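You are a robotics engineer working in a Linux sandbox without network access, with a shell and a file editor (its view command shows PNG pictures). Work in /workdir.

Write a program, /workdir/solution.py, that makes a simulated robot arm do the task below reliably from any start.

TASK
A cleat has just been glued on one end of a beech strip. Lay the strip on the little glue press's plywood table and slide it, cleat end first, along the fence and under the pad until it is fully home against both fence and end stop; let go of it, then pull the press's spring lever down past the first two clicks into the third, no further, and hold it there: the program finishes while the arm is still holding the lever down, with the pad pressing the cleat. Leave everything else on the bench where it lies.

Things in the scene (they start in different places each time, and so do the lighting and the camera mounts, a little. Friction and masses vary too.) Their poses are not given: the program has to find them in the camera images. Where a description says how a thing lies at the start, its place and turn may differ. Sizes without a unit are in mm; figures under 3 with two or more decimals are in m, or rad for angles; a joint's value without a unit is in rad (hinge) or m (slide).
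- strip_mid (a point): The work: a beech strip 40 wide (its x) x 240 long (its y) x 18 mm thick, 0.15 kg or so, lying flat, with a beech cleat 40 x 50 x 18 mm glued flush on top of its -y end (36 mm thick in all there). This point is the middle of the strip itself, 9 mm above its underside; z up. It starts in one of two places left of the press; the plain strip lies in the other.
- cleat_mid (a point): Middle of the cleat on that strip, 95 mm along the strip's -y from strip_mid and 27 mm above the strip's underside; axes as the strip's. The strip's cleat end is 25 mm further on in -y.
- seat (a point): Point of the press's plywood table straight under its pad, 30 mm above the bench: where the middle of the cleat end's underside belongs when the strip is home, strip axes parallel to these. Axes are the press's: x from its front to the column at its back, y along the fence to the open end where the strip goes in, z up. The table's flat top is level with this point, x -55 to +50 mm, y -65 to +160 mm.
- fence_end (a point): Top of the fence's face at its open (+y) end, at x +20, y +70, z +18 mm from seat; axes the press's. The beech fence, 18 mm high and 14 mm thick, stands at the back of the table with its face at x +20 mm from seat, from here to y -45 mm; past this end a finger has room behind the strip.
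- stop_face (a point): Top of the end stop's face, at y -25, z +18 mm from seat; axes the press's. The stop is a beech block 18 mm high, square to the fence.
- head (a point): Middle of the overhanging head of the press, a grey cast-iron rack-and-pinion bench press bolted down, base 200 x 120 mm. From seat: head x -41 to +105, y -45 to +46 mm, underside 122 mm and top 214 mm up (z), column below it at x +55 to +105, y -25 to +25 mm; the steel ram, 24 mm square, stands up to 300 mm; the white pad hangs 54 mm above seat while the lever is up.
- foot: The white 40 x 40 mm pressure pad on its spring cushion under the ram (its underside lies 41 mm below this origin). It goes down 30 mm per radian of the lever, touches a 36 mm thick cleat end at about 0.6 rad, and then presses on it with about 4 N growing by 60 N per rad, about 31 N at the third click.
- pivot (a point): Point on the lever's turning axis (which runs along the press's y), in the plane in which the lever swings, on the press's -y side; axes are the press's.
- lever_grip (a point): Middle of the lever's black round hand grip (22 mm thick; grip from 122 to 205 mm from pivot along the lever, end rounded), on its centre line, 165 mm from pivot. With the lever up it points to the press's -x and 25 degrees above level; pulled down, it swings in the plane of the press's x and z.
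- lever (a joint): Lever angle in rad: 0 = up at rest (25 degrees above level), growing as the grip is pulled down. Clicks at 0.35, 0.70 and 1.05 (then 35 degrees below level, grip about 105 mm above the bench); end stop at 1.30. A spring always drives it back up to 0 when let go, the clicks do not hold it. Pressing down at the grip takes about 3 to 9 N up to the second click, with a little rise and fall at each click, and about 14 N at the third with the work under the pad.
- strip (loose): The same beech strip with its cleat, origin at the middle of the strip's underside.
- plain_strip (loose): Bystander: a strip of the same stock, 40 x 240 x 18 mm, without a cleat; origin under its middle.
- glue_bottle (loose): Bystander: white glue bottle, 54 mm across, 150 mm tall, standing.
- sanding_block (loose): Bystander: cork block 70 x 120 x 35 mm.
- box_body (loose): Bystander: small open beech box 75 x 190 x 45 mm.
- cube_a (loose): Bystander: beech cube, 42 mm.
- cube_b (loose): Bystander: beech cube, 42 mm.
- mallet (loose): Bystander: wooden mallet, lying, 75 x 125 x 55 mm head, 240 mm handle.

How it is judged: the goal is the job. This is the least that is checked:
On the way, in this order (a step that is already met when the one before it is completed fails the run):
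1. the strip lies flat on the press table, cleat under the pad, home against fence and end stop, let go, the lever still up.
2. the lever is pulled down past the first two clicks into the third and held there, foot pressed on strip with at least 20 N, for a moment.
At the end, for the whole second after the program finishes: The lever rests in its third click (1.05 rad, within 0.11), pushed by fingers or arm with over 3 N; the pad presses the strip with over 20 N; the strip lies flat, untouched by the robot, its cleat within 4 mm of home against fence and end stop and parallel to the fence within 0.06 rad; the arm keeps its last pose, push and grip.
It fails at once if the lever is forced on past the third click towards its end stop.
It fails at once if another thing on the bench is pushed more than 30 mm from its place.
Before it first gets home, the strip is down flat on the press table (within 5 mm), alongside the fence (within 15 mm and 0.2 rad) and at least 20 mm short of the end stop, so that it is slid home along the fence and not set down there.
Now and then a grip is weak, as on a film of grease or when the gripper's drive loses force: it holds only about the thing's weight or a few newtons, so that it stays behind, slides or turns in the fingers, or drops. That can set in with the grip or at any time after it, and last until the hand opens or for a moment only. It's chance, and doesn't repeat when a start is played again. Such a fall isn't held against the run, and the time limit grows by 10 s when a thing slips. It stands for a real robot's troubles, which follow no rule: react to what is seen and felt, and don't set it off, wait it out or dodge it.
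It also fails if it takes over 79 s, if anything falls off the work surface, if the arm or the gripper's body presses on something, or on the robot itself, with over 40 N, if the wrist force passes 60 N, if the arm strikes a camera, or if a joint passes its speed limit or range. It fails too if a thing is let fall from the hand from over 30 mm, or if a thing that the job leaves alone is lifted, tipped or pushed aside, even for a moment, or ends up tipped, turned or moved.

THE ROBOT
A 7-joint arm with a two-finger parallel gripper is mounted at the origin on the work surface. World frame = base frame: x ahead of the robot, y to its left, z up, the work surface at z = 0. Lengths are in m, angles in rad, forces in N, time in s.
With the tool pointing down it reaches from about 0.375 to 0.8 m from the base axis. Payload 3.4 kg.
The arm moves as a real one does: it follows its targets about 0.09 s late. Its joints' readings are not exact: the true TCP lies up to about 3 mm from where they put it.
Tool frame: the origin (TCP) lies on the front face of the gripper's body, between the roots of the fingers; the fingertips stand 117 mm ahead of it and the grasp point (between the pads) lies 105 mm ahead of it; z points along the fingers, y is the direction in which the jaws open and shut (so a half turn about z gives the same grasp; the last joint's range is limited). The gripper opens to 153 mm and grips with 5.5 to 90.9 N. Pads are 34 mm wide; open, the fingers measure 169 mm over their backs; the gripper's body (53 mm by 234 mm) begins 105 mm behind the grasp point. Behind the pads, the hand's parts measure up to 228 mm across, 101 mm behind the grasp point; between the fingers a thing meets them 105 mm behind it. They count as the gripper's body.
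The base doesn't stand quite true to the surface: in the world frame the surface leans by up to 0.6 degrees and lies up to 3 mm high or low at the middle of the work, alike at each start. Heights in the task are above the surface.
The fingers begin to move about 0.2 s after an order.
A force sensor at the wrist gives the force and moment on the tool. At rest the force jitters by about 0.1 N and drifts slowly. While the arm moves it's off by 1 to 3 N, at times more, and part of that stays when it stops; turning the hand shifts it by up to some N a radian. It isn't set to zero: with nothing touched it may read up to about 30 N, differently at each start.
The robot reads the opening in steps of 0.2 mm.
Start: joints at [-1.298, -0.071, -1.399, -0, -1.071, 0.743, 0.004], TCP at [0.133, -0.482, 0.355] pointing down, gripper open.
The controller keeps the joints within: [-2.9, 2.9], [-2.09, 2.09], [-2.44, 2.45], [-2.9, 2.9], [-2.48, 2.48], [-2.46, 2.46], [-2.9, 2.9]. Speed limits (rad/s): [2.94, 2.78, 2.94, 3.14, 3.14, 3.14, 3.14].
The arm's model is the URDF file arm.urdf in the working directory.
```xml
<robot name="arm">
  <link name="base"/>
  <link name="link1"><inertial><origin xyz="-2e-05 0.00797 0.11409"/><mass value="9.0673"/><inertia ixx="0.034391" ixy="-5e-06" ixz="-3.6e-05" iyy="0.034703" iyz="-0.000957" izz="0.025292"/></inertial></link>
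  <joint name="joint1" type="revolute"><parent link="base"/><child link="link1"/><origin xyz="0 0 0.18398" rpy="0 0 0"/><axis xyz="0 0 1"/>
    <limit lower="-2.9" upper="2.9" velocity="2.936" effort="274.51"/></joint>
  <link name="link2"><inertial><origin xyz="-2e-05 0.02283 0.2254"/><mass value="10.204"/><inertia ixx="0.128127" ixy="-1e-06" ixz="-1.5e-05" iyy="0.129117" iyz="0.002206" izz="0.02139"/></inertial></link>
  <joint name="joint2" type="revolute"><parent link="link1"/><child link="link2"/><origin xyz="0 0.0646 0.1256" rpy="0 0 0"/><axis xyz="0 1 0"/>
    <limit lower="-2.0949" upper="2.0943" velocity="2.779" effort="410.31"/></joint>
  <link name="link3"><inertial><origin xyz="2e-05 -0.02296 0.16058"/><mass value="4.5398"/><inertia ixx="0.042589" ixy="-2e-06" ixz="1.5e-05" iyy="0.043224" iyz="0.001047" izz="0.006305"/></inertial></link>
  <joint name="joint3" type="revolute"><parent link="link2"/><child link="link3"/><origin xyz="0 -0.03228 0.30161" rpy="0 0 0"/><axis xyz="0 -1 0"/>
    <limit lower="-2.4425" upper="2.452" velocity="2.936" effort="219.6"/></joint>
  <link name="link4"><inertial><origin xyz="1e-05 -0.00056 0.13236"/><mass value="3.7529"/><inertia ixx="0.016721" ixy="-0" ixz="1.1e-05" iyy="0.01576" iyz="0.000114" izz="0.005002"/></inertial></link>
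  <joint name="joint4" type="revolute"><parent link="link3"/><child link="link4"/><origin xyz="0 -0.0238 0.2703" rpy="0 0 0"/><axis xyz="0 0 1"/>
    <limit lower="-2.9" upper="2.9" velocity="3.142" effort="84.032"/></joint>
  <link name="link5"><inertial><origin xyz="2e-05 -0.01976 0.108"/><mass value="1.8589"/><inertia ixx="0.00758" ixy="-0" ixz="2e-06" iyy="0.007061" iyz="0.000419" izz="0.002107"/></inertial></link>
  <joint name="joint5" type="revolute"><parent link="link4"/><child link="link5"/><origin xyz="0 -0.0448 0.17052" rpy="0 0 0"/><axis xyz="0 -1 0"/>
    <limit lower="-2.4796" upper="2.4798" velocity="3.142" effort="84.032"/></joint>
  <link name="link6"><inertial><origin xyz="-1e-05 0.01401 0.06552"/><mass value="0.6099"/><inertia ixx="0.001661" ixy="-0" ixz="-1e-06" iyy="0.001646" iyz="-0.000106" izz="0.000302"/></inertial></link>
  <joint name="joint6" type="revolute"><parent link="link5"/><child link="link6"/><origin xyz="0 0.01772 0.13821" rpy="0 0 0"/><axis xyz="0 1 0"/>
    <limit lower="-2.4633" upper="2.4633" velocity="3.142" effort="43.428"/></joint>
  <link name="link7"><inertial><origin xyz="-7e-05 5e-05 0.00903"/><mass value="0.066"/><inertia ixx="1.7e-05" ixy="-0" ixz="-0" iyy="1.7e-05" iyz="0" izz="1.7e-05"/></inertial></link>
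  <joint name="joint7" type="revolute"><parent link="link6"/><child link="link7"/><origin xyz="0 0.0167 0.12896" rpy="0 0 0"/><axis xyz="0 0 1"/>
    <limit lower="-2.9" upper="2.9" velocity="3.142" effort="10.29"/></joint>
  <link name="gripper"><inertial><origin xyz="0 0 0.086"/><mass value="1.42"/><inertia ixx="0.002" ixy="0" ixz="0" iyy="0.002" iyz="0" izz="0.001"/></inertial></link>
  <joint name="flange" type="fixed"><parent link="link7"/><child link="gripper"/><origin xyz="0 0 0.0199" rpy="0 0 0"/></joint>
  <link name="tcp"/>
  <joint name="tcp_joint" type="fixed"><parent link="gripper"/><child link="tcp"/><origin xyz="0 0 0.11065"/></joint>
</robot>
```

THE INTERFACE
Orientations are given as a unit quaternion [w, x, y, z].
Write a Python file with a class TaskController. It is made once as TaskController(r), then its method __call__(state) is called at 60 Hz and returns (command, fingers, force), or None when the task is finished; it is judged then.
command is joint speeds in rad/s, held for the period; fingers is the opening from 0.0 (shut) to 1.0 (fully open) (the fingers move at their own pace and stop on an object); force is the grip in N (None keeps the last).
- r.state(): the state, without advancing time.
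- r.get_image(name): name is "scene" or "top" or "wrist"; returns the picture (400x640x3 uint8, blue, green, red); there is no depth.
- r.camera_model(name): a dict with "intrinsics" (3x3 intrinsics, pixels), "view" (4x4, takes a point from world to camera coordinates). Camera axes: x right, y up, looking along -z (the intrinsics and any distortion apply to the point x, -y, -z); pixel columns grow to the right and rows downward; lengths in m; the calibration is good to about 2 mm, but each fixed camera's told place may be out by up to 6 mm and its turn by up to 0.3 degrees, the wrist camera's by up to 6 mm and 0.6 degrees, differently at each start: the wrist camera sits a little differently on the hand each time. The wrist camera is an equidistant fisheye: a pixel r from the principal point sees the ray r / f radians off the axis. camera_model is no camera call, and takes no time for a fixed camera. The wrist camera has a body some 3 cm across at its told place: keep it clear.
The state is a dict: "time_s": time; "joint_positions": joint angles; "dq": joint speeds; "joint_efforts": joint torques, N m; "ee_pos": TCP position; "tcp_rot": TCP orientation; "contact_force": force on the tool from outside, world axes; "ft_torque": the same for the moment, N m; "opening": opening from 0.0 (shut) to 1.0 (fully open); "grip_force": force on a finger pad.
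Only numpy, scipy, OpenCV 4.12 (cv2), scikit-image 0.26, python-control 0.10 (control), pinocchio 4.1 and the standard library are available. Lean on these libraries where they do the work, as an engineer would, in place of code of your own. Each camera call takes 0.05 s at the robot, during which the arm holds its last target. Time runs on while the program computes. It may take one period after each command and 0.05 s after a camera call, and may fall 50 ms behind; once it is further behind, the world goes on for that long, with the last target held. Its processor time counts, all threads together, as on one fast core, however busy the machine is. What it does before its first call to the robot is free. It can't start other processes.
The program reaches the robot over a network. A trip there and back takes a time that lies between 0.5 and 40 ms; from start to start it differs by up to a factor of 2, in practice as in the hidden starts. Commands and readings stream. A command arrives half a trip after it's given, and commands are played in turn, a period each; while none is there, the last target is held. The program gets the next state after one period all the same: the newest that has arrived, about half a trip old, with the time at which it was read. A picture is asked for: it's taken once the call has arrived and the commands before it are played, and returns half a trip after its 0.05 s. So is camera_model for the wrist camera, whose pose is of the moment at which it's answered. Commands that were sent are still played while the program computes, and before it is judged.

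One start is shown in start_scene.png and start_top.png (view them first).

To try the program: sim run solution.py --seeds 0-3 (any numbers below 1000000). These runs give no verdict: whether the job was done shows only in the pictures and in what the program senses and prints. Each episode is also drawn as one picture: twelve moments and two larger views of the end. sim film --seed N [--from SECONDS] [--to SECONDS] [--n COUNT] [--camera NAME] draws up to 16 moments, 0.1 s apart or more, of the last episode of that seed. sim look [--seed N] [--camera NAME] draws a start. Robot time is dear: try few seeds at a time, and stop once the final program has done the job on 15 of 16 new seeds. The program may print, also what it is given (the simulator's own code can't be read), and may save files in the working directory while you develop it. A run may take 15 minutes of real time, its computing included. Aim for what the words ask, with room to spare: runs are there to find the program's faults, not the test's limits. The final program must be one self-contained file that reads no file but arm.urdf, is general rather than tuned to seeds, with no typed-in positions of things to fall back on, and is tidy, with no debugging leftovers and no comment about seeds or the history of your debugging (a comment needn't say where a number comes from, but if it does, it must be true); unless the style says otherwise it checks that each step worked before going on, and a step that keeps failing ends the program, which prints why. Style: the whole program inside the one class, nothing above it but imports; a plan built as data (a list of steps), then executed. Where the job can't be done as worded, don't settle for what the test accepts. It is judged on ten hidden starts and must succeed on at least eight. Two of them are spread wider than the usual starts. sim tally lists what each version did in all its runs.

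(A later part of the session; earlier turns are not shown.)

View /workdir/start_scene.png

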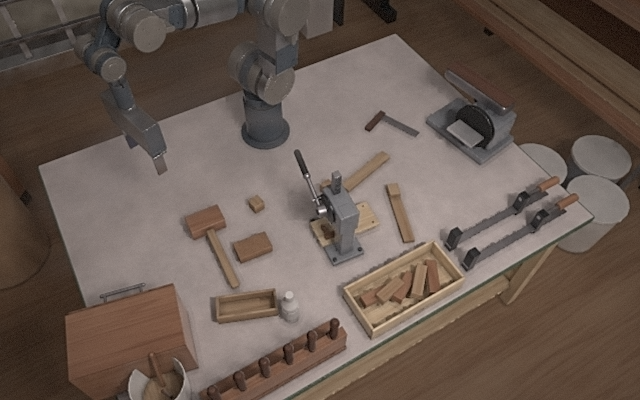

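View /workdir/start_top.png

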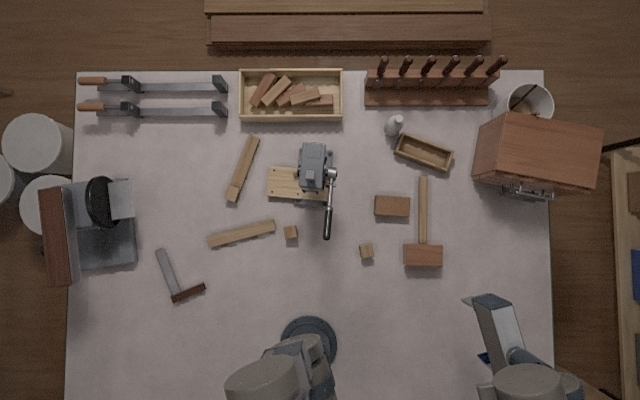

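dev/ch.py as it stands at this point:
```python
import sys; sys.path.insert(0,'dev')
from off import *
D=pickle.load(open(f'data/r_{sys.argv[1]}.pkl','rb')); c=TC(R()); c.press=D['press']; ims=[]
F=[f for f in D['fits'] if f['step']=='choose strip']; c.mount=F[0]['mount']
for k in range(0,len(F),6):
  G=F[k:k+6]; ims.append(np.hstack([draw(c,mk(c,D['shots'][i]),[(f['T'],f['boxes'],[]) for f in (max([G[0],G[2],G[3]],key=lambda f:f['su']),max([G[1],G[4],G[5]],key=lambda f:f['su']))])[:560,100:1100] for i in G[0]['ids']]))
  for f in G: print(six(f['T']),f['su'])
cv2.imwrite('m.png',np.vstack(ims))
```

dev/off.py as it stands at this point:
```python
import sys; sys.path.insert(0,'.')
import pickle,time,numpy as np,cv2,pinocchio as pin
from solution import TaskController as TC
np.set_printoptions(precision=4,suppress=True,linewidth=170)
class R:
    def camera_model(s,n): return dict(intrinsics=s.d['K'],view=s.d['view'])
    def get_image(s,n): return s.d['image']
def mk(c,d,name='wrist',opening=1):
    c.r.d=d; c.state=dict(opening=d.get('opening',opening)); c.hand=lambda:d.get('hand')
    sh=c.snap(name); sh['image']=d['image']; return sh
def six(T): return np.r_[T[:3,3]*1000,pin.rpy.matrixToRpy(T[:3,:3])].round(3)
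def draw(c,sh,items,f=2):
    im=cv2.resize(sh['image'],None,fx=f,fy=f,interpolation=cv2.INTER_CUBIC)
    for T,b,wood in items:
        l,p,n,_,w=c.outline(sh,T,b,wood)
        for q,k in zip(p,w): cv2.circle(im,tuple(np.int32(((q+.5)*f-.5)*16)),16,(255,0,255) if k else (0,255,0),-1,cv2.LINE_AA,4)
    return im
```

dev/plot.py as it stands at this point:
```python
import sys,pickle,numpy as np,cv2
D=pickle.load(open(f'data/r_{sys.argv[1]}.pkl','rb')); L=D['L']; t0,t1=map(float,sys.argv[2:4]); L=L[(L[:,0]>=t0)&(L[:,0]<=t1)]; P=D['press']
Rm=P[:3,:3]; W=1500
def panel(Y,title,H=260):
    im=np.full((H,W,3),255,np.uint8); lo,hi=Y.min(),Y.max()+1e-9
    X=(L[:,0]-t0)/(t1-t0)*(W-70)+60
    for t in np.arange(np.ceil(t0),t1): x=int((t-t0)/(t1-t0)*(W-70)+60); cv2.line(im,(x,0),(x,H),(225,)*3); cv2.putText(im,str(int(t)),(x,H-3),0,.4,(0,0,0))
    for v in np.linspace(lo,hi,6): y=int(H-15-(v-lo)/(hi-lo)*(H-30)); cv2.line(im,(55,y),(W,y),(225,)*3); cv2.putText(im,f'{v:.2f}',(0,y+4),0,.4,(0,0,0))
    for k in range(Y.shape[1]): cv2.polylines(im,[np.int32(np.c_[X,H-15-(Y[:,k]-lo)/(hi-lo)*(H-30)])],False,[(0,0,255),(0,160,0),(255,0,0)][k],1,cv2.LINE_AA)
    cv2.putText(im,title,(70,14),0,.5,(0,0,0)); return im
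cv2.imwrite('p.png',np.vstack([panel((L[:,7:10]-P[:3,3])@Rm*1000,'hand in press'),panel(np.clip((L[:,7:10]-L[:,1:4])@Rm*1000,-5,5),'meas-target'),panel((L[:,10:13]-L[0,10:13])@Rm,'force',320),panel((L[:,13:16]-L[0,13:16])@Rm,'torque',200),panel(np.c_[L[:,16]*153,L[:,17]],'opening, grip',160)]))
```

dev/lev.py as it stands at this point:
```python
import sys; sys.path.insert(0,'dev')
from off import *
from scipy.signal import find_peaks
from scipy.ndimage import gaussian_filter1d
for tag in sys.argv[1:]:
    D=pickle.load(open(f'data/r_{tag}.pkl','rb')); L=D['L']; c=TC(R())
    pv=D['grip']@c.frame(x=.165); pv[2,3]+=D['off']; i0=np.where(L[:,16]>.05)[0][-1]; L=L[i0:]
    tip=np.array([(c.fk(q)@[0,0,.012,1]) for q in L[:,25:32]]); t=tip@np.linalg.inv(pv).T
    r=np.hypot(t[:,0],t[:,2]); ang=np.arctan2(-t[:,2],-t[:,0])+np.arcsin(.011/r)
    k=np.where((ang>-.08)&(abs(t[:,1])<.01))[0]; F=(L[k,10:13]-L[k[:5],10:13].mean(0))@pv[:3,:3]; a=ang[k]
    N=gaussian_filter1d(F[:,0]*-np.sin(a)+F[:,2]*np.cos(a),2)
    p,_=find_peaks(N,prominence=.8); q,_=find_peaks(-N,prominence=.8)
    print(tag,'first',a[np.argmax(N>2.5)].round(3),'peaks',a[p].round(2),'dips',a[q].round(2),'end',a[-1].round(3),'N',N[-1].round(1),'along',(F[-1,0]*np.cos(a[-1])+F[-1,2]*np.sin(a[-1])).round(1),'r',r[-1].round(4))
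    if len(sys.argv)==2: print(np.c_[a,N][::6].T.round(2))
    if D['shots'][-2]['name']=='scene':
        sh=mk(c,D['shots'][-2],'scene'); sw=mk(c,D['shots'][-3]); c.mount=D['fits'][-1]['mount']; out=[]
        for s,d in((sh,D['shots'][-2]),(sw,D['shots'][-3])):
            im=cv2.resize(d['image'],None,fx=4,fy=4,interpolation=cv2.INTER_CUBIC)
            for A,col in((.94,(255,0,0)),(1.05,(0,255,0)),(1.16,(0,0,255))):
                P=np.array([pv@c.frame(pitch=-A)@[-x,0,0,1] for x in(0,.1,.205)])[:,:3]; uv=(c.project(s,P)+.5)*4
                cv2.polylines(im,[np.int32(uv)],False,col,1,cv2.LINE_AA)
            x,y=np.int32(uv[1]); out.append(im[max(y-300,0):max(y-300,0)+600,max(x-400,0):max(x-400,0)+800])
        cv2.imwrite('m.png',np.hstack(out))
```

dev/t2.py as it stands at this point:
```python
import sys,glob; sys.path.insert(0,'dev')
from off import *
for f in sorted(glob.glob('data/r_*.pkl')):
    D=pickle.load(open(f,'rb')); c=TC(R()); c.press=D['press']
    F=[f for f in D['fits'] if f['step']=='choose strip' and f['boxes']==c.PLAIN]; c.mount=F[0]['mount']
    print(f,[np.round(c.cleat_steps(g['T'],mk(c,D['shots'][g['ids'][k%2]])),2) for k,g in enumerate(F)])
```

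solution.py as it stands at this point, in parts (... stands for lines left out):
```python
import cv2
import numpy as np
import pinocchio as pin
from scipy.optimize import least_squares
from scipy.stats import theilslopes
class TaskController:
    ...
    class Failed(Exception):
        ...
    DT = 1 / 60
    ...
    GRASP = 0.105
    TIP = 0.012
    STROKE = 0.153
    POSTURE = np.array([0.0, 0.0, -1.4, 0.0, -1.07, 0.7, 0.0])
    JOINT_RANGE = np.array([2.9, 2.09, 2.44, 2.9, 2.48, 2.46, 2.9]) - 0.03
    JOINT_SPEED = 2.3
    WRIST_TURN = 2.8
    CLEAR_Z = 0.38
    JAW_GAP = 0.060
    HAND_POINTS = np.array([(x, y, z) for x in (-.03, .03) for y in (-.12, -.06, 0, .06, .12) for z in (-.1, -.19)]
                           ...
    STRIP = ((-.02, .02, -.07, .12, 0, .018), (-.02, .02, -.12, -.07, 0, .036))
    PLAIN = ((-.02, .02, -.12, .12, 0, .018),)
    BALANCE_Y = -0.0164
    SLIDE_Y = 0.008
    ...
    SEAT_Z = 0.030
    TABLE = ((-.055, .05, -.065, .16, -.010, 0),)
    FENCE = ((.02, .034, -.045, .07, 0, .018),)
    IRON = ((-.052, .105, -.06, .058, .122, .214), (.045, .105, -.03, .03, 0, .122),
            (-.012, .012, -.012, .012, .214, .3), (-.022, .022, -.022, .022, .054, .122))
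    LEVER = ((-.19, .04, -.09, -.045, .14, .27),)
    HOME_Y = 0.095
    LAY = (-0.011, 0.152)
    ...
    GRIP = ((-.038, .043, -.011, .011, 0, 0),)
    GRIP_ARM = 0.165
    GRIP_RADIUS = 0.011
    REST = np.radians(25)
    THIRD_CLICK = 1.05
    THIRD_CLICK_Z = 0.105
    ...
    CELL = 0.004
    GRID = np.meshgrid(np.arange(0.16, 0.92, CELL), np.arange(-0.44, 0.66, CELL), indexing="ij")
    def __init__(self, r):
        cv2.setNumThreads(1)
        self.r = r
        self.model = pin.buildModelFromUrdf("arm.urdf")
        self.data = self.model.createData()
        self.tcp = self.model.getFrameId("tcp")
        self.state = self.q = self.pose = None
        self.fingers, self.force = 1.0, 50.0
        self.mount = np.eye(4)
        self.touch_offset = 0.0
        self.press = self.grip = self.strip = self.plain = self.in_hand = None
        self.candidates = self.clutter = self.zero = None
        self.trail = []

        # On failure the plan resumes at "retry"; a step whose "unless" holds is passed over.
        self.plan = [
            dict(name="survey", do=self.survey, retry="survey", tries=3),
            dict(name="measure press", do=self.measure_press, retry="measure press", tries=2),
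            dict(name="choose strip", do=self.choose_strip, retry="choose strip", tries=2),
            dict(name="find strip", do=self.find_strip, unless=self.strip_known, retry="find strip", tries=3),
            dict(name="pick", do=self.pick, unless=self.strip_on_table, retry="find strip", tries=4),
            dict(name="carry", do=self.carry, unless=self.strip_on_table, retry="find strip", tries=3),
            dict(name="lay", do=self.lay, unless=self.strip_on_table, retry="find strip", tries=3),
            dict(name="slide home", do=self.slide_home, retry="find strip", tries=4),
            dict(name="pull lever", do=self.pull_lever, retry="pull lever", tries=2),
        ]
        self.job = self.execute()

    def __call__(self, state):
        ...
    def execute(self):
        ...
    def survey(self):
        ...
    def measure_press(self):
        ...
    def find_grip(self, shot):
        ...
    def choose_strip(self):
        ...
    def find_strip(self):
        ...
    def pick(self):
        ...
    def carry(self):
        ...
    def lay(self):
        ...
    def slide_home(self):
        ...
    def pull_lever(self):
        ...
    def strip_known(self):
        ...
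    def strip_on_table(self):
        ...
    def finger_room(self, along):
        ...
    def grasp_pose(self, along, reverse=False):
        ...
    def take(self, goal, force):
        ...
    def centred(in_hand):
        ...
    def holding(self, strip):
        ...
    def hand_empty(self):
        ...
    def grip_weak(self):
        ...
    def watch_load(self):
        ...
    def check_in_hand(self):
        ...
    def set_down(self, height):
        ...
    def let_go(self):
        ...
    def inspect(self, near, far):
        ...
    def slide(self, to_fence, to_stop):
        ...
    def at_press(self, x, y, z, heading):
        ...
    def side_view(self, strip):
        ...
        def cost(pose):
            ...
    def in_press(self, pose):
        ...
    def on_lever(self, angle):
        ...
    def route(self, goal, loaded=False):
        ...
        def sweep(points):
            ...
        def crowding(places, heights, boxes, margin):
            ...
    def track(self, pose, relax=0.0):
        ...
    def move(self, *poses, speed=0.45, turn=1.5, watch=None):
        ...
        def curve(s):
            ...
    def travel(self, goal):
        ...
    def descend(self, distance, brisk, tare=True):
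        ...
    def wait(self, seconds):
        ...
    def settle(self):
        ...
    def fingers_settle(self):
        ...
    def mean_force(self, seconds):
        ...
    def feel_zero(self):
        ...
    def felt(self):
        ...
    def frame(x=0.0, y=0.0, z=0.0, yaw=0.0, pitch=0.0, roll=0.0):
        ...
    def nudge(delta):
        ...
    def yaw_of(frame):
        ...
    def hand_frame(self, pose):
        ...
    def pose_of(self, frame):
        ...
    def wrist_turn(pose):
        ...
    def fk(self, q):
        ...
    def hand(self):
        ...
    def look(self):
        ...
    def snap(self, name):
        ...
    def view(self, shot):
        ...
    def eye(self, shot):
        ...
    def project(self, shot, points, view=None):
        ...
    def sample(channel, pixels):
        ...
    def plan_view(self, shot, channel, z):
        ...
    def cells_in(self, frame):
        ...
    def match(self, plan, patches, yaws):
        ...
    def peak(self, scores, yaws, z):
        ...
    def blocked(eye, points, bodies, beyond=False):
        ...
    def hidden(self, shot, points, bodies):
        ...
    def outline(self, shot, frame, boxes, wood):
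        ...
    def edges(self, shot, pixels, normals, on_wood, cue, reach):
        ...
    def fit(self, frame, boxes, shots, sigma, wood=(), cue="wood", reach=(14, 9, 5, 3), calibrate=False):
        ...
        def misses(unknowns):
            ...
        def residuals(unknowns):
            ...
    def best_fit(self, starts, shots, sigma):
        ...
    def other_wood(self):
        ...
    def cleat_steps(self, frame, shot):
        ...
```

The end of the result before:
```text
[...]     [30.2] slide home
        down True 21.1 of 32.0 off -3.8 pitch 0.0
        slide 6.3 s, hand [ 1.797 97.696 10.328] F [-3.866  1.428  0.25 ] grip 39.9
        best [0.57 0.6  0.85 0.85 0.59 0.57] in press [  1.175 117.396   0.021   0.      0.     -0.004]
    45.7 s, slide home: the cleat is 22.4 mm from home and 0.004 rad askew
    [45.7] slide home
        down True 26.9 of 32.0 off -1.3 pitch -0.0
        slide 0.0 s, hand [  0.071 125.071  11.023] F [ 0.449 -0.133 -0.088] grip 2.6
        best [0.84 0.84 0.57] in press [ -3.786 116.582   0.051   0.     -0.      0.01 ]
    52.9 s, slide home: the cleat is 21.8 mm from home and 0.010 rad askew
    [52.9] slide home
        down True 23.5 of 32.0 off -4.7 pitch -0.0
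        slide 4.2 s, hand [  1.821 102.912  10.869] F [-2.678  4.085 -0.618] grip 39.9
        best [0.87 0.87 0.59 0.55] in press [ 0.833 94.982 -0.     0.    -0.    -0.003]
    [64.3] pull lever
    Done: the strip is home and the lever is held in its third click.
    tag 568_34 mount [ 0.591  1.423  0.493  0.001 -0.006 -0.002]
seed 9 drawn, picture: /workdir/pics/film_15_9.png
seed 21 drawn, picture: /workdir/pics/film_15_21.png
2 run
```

```bash
cd /workdir; python3 dev/ch.py 590_-110 2>&1 | head -6; cat > dev/show2.py <<'E'
import sys; sys.path.insert(0,'dev')
from off import *
ims=[]
for a in sys.argv[1:]:
    tag,i=a.split(':'); i=int(i)
    D=pickle.load(open(f'data/r_{tag}.pkl','rb')); c=TC(R()); c.press=D['press']; c.mount=D['fits'][-1]['mount']
    d=D['shots'][i]; F=[f for f in D['fits'] if i in f['ids'] and f['boxes']==c.STRIP]
    F=[max(F,key=lambda f:f['su'])] if F else []
    im=draw(c,mk(c,d),[(f['T'],f['boxes'],f['wood']) for f in F])[:600,140:1140].copy()
    cv2.putText(im,f"{a} {d['step']} {d['t']:.1f}",(5,20),0,.7,(0,0,255),2); ims.append(im)
if len(ims)%2: ims.append(0*ims[0])
cv2.imwrite('m.png',np.vstack([np.hstack(ims[i:i+2]) for i in range(0,len(ims),2)]))
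E
python3 dev/show2.py 590_-110:4 590_-110:5 568_34:8 568_34:9 542_-72:7 542_-72:8; python3 dev/plot.py 568_34 14.5 19
```

View /workdir/m.png

View /workdir/p.png

```text
Traceback (most recent call last):
  File "/workdir/dev/ch.py", line 6, in <module>
    G=F[k:k+6]; ims.append(np.hstack([draw(c,mk(c,D['shots'][i]),[(f['T'],f['boxes'],[]) for f in (max([G[0],G[2],G[3]],key=lambda f:f['su']),max([G[1],G[4],G[5]],key=lambda f:f['su']))])[:560,100:1100] for i in G[0]['ids']]))
                                                                                                                  ~^^^
IndexError: list index out of range
```

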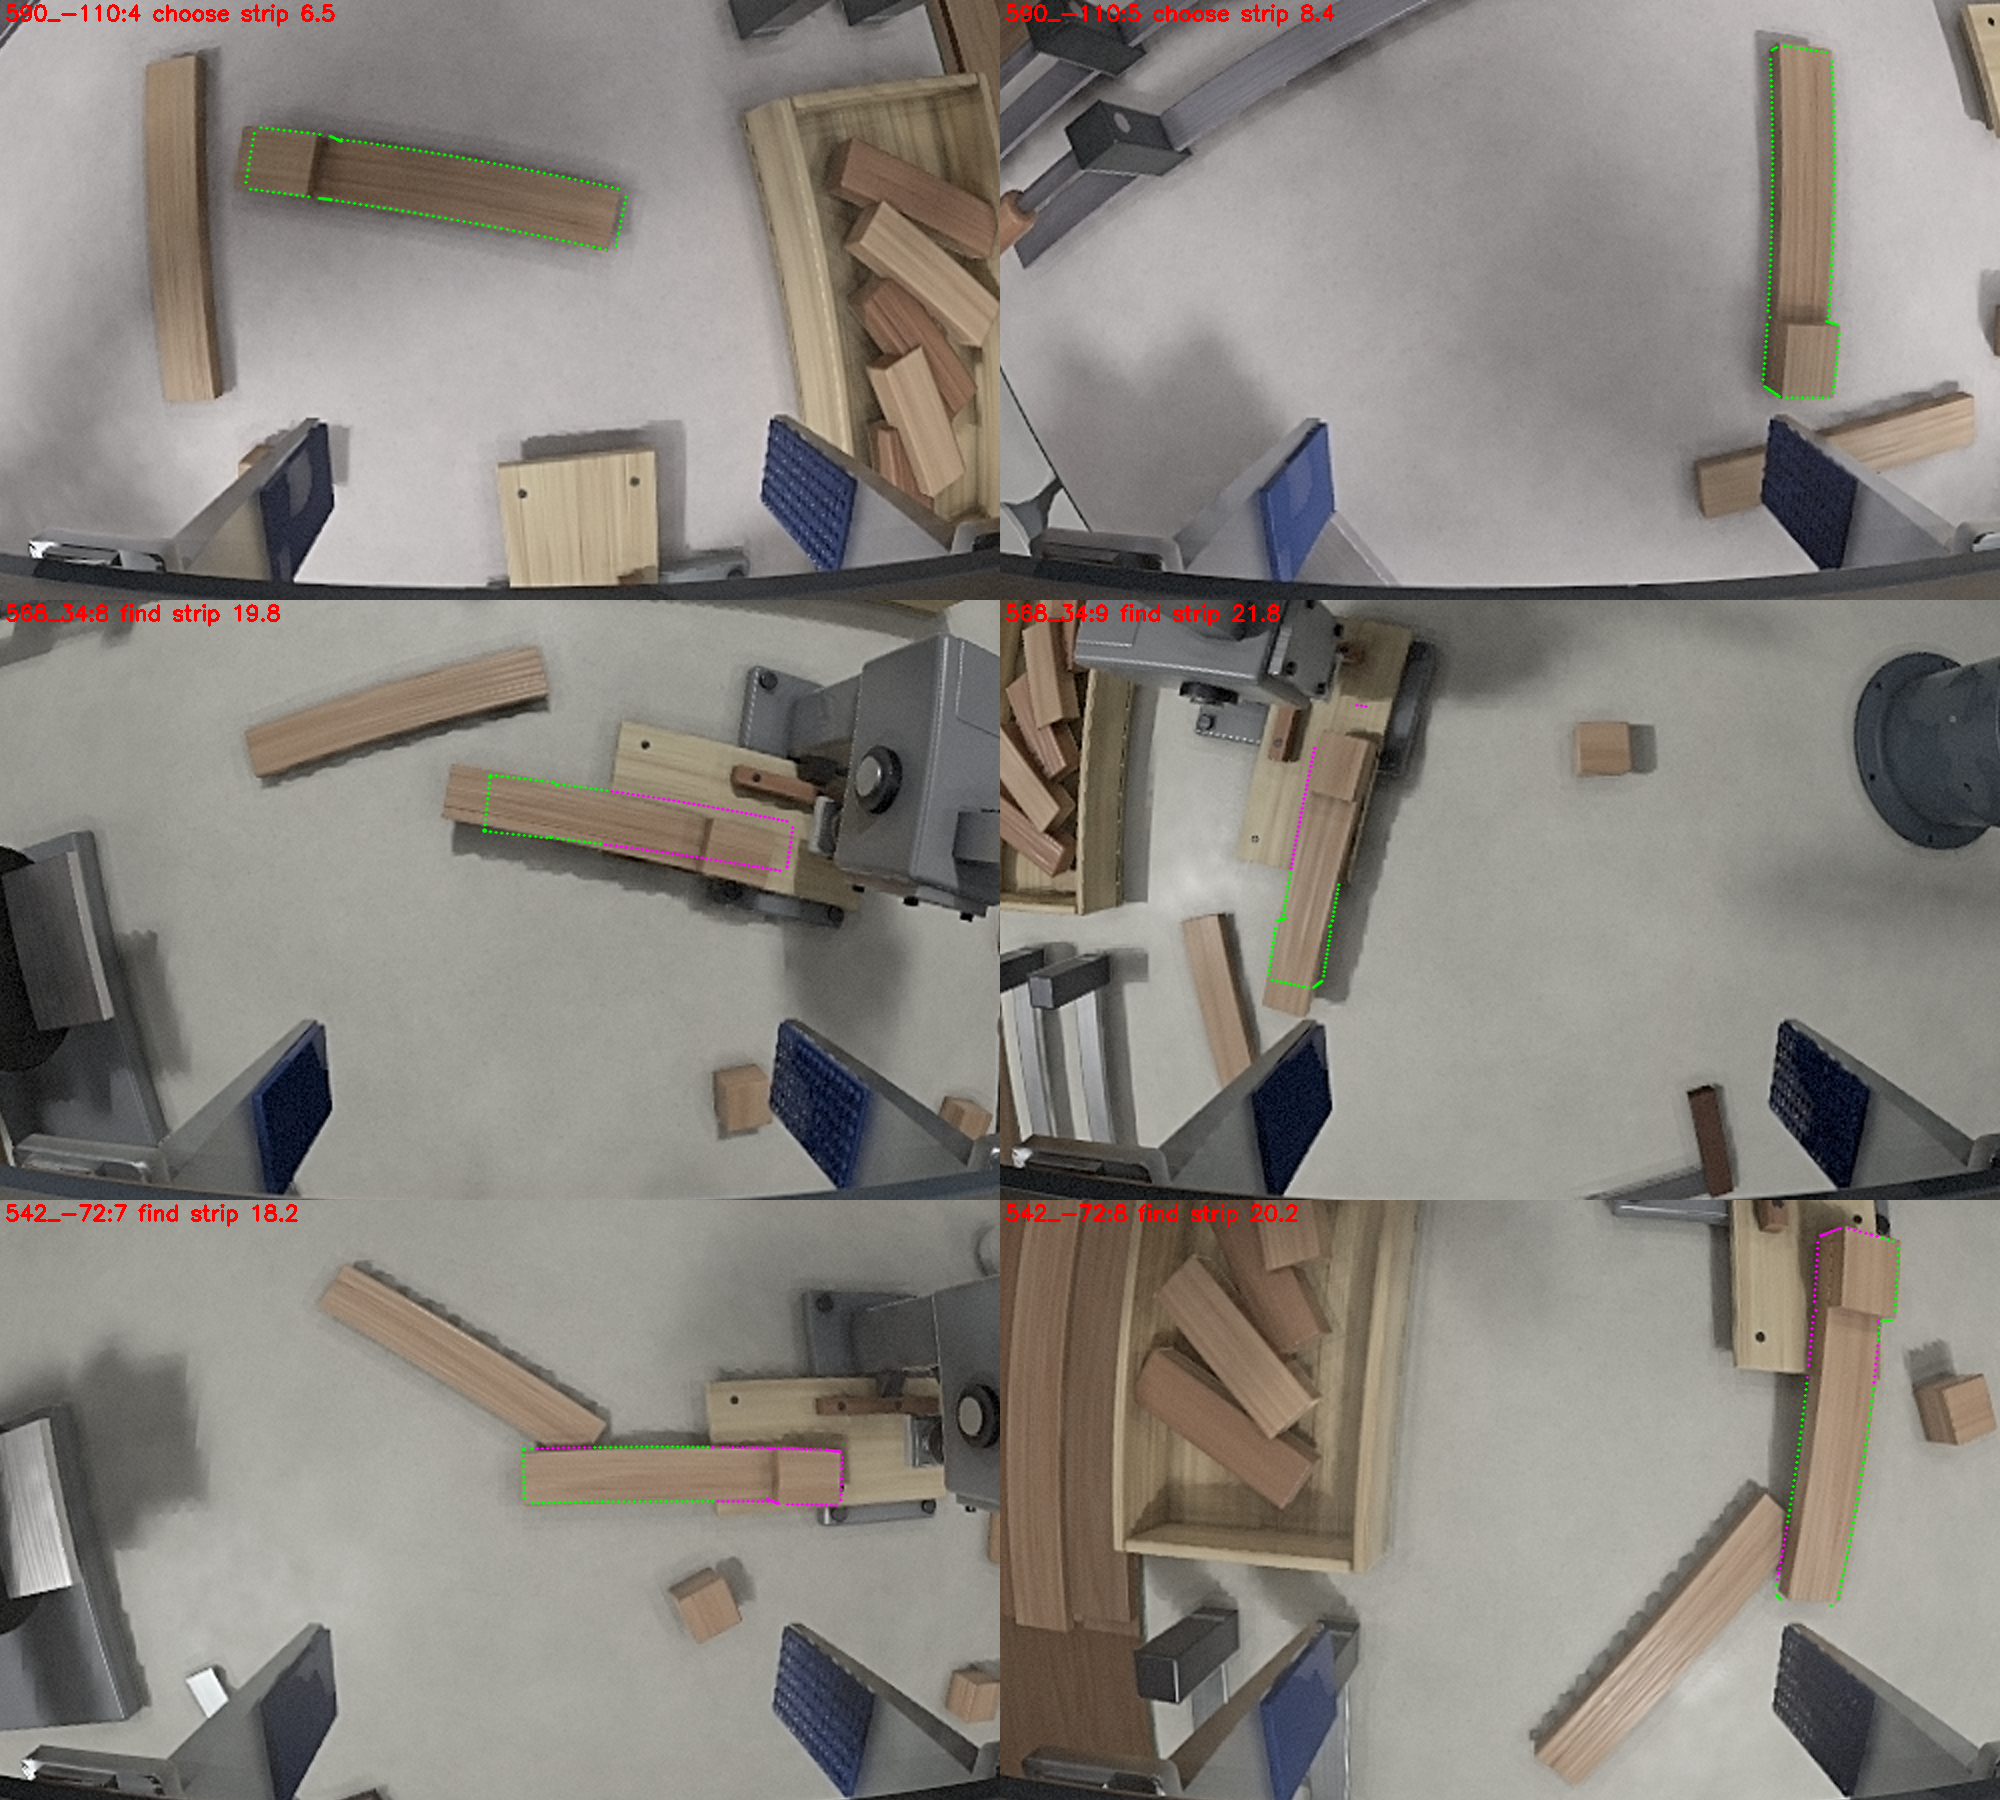

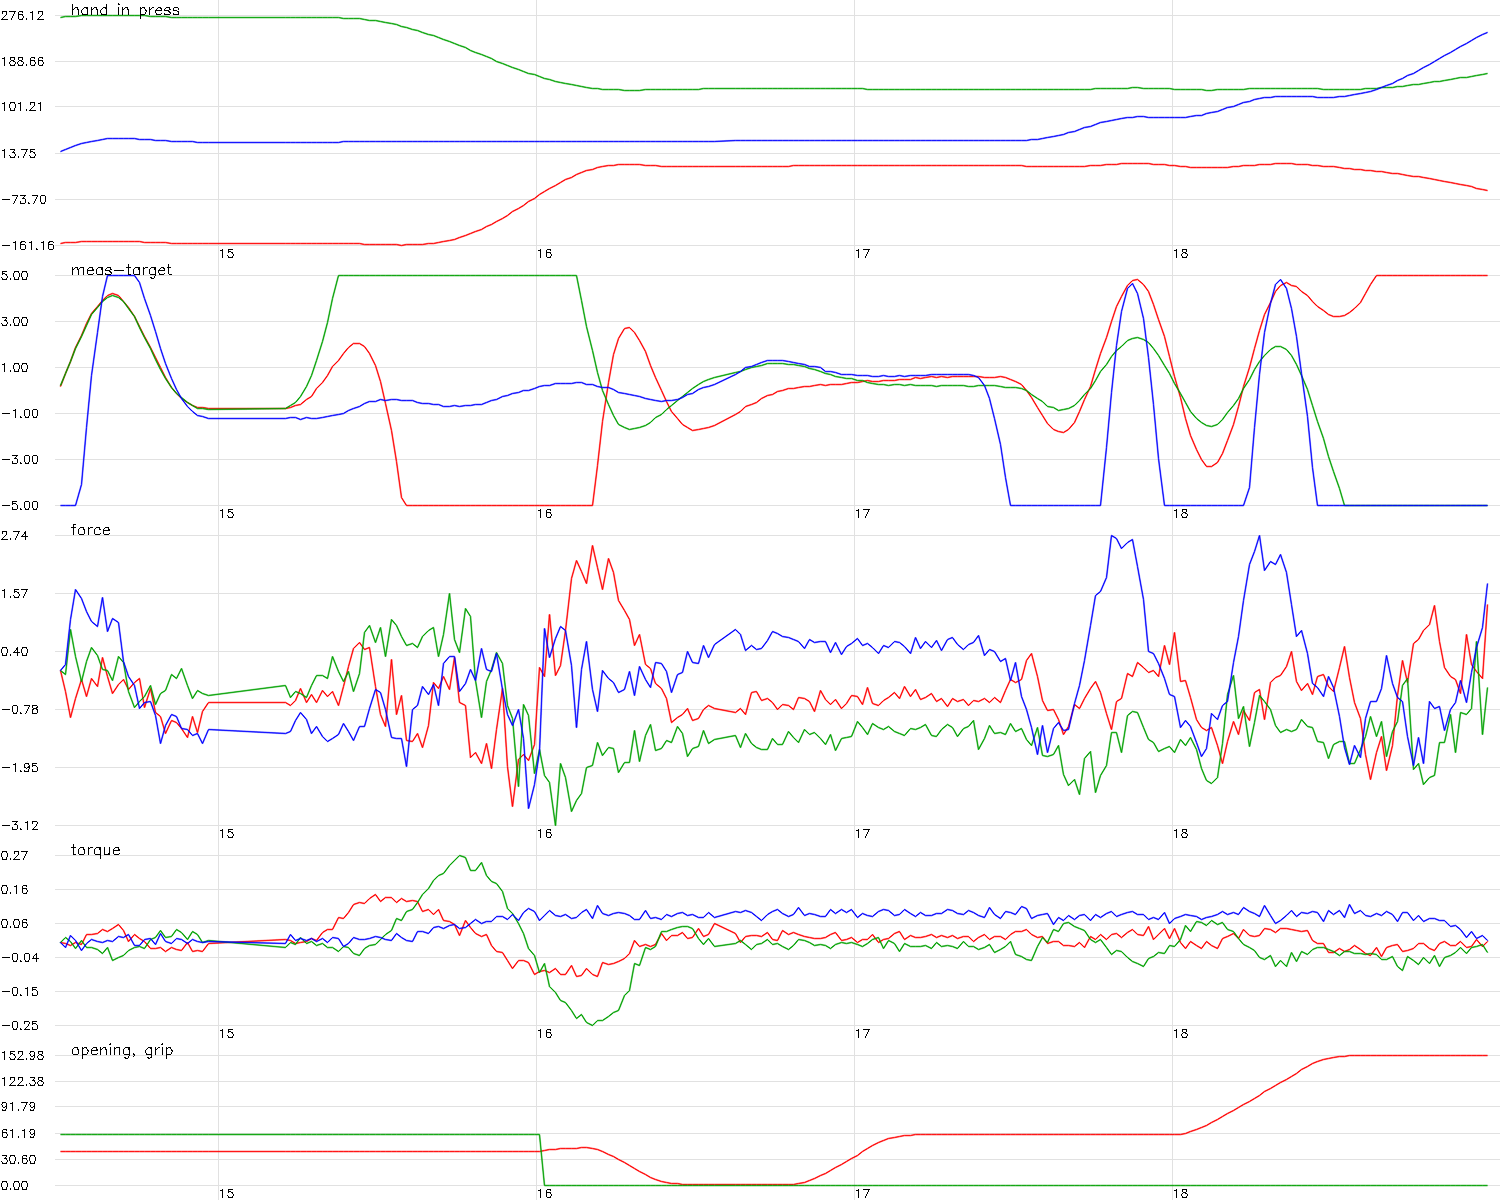

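```bash
cd /workdir; cat > dev/t3.py <<'E'
import sys,glob; sys.path.insert(0,'dev')
from off import *
ims=[]
for f in sorted(glob.glob('data/r_*.pkl'))[:12]:
    D=pickle.load(open(f,'rb')); c=TC(R()); c.press=D['press']; d=D['shots'][3]; sh=mk(c,d)
    im=cv2.resize(d['image'],None,fx=3,fy=3,interpolation=cv2.INTER_CUBIC)
    for s in(-1,1):
      for y in (.0765,):
        P=np.array([(-.017,s*y,.012,1),(.017,s*y,.012,1),(.017,s*y,-.018,1),(-.017,s*y,-.018,1)])@d['hand'].T
        cv2.polylines(im,[np.int32(((c.project(sh,P[:,:3])+.5)*3-.5)*16)],True,(0,255,0),1,cv2.LINE_AA,4)
    ims.append(np.hstack([im[600:960,550:750],im[600:960,1330:1550]])); cv2.putText(ims[-1],f[7:-4],(5,20),0,.6,(0,0,255),2)
cv2.imwrite('m.png',np.vstack([np.hstack(ims[i:i+4]) for i in(0,4,8)]))
D=pickle.load(open('data/r_568_34.pkl','rb')); c=TC(R()); c.press=D['press']; c.clutter=D['clutter']; c.mount=D['fits'][-1]['mount']; s=mk(c,D['shots'][8])
ev=c.plan_view(s,np.clip(s["wood"]/0.1-1,-1,1),.03)
cv2.imwrite('p.png',cv2.resize(np.uint8(np.hstack([ev*127+128,c.clutter*255])),None,fx=3,fy=3))
for f in D['fits']:
    if f['step']=='find strip': print(six(np.linalg.inv(c.press)@f['start']),six(np.linalg.inv(c.press)@f['T']),round(f['su'],2))
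E
python3 dev/t3.py | head -8
```

View /workdir/m.png

View /workdir/p.png

```text
Traceback (most recent call last):
  File "/workdir/dev/t3.py", line 12, in <module>
    cv2.imwrite('m.png',np.vstack([np.hstack(ims[i:i+4]) for i in(0,4,8)]))
                        ~~~~~~~~~^^^^^^^^^^^^^^^^^^^^^^^^^^^^^^^^^^^^^^^^^
ValueError: all the input array dimensions except for the concatenation axis must match exactly, but along dimension 1, the array at index 0 has size 1680 and the array at index 2 has size 1260
```

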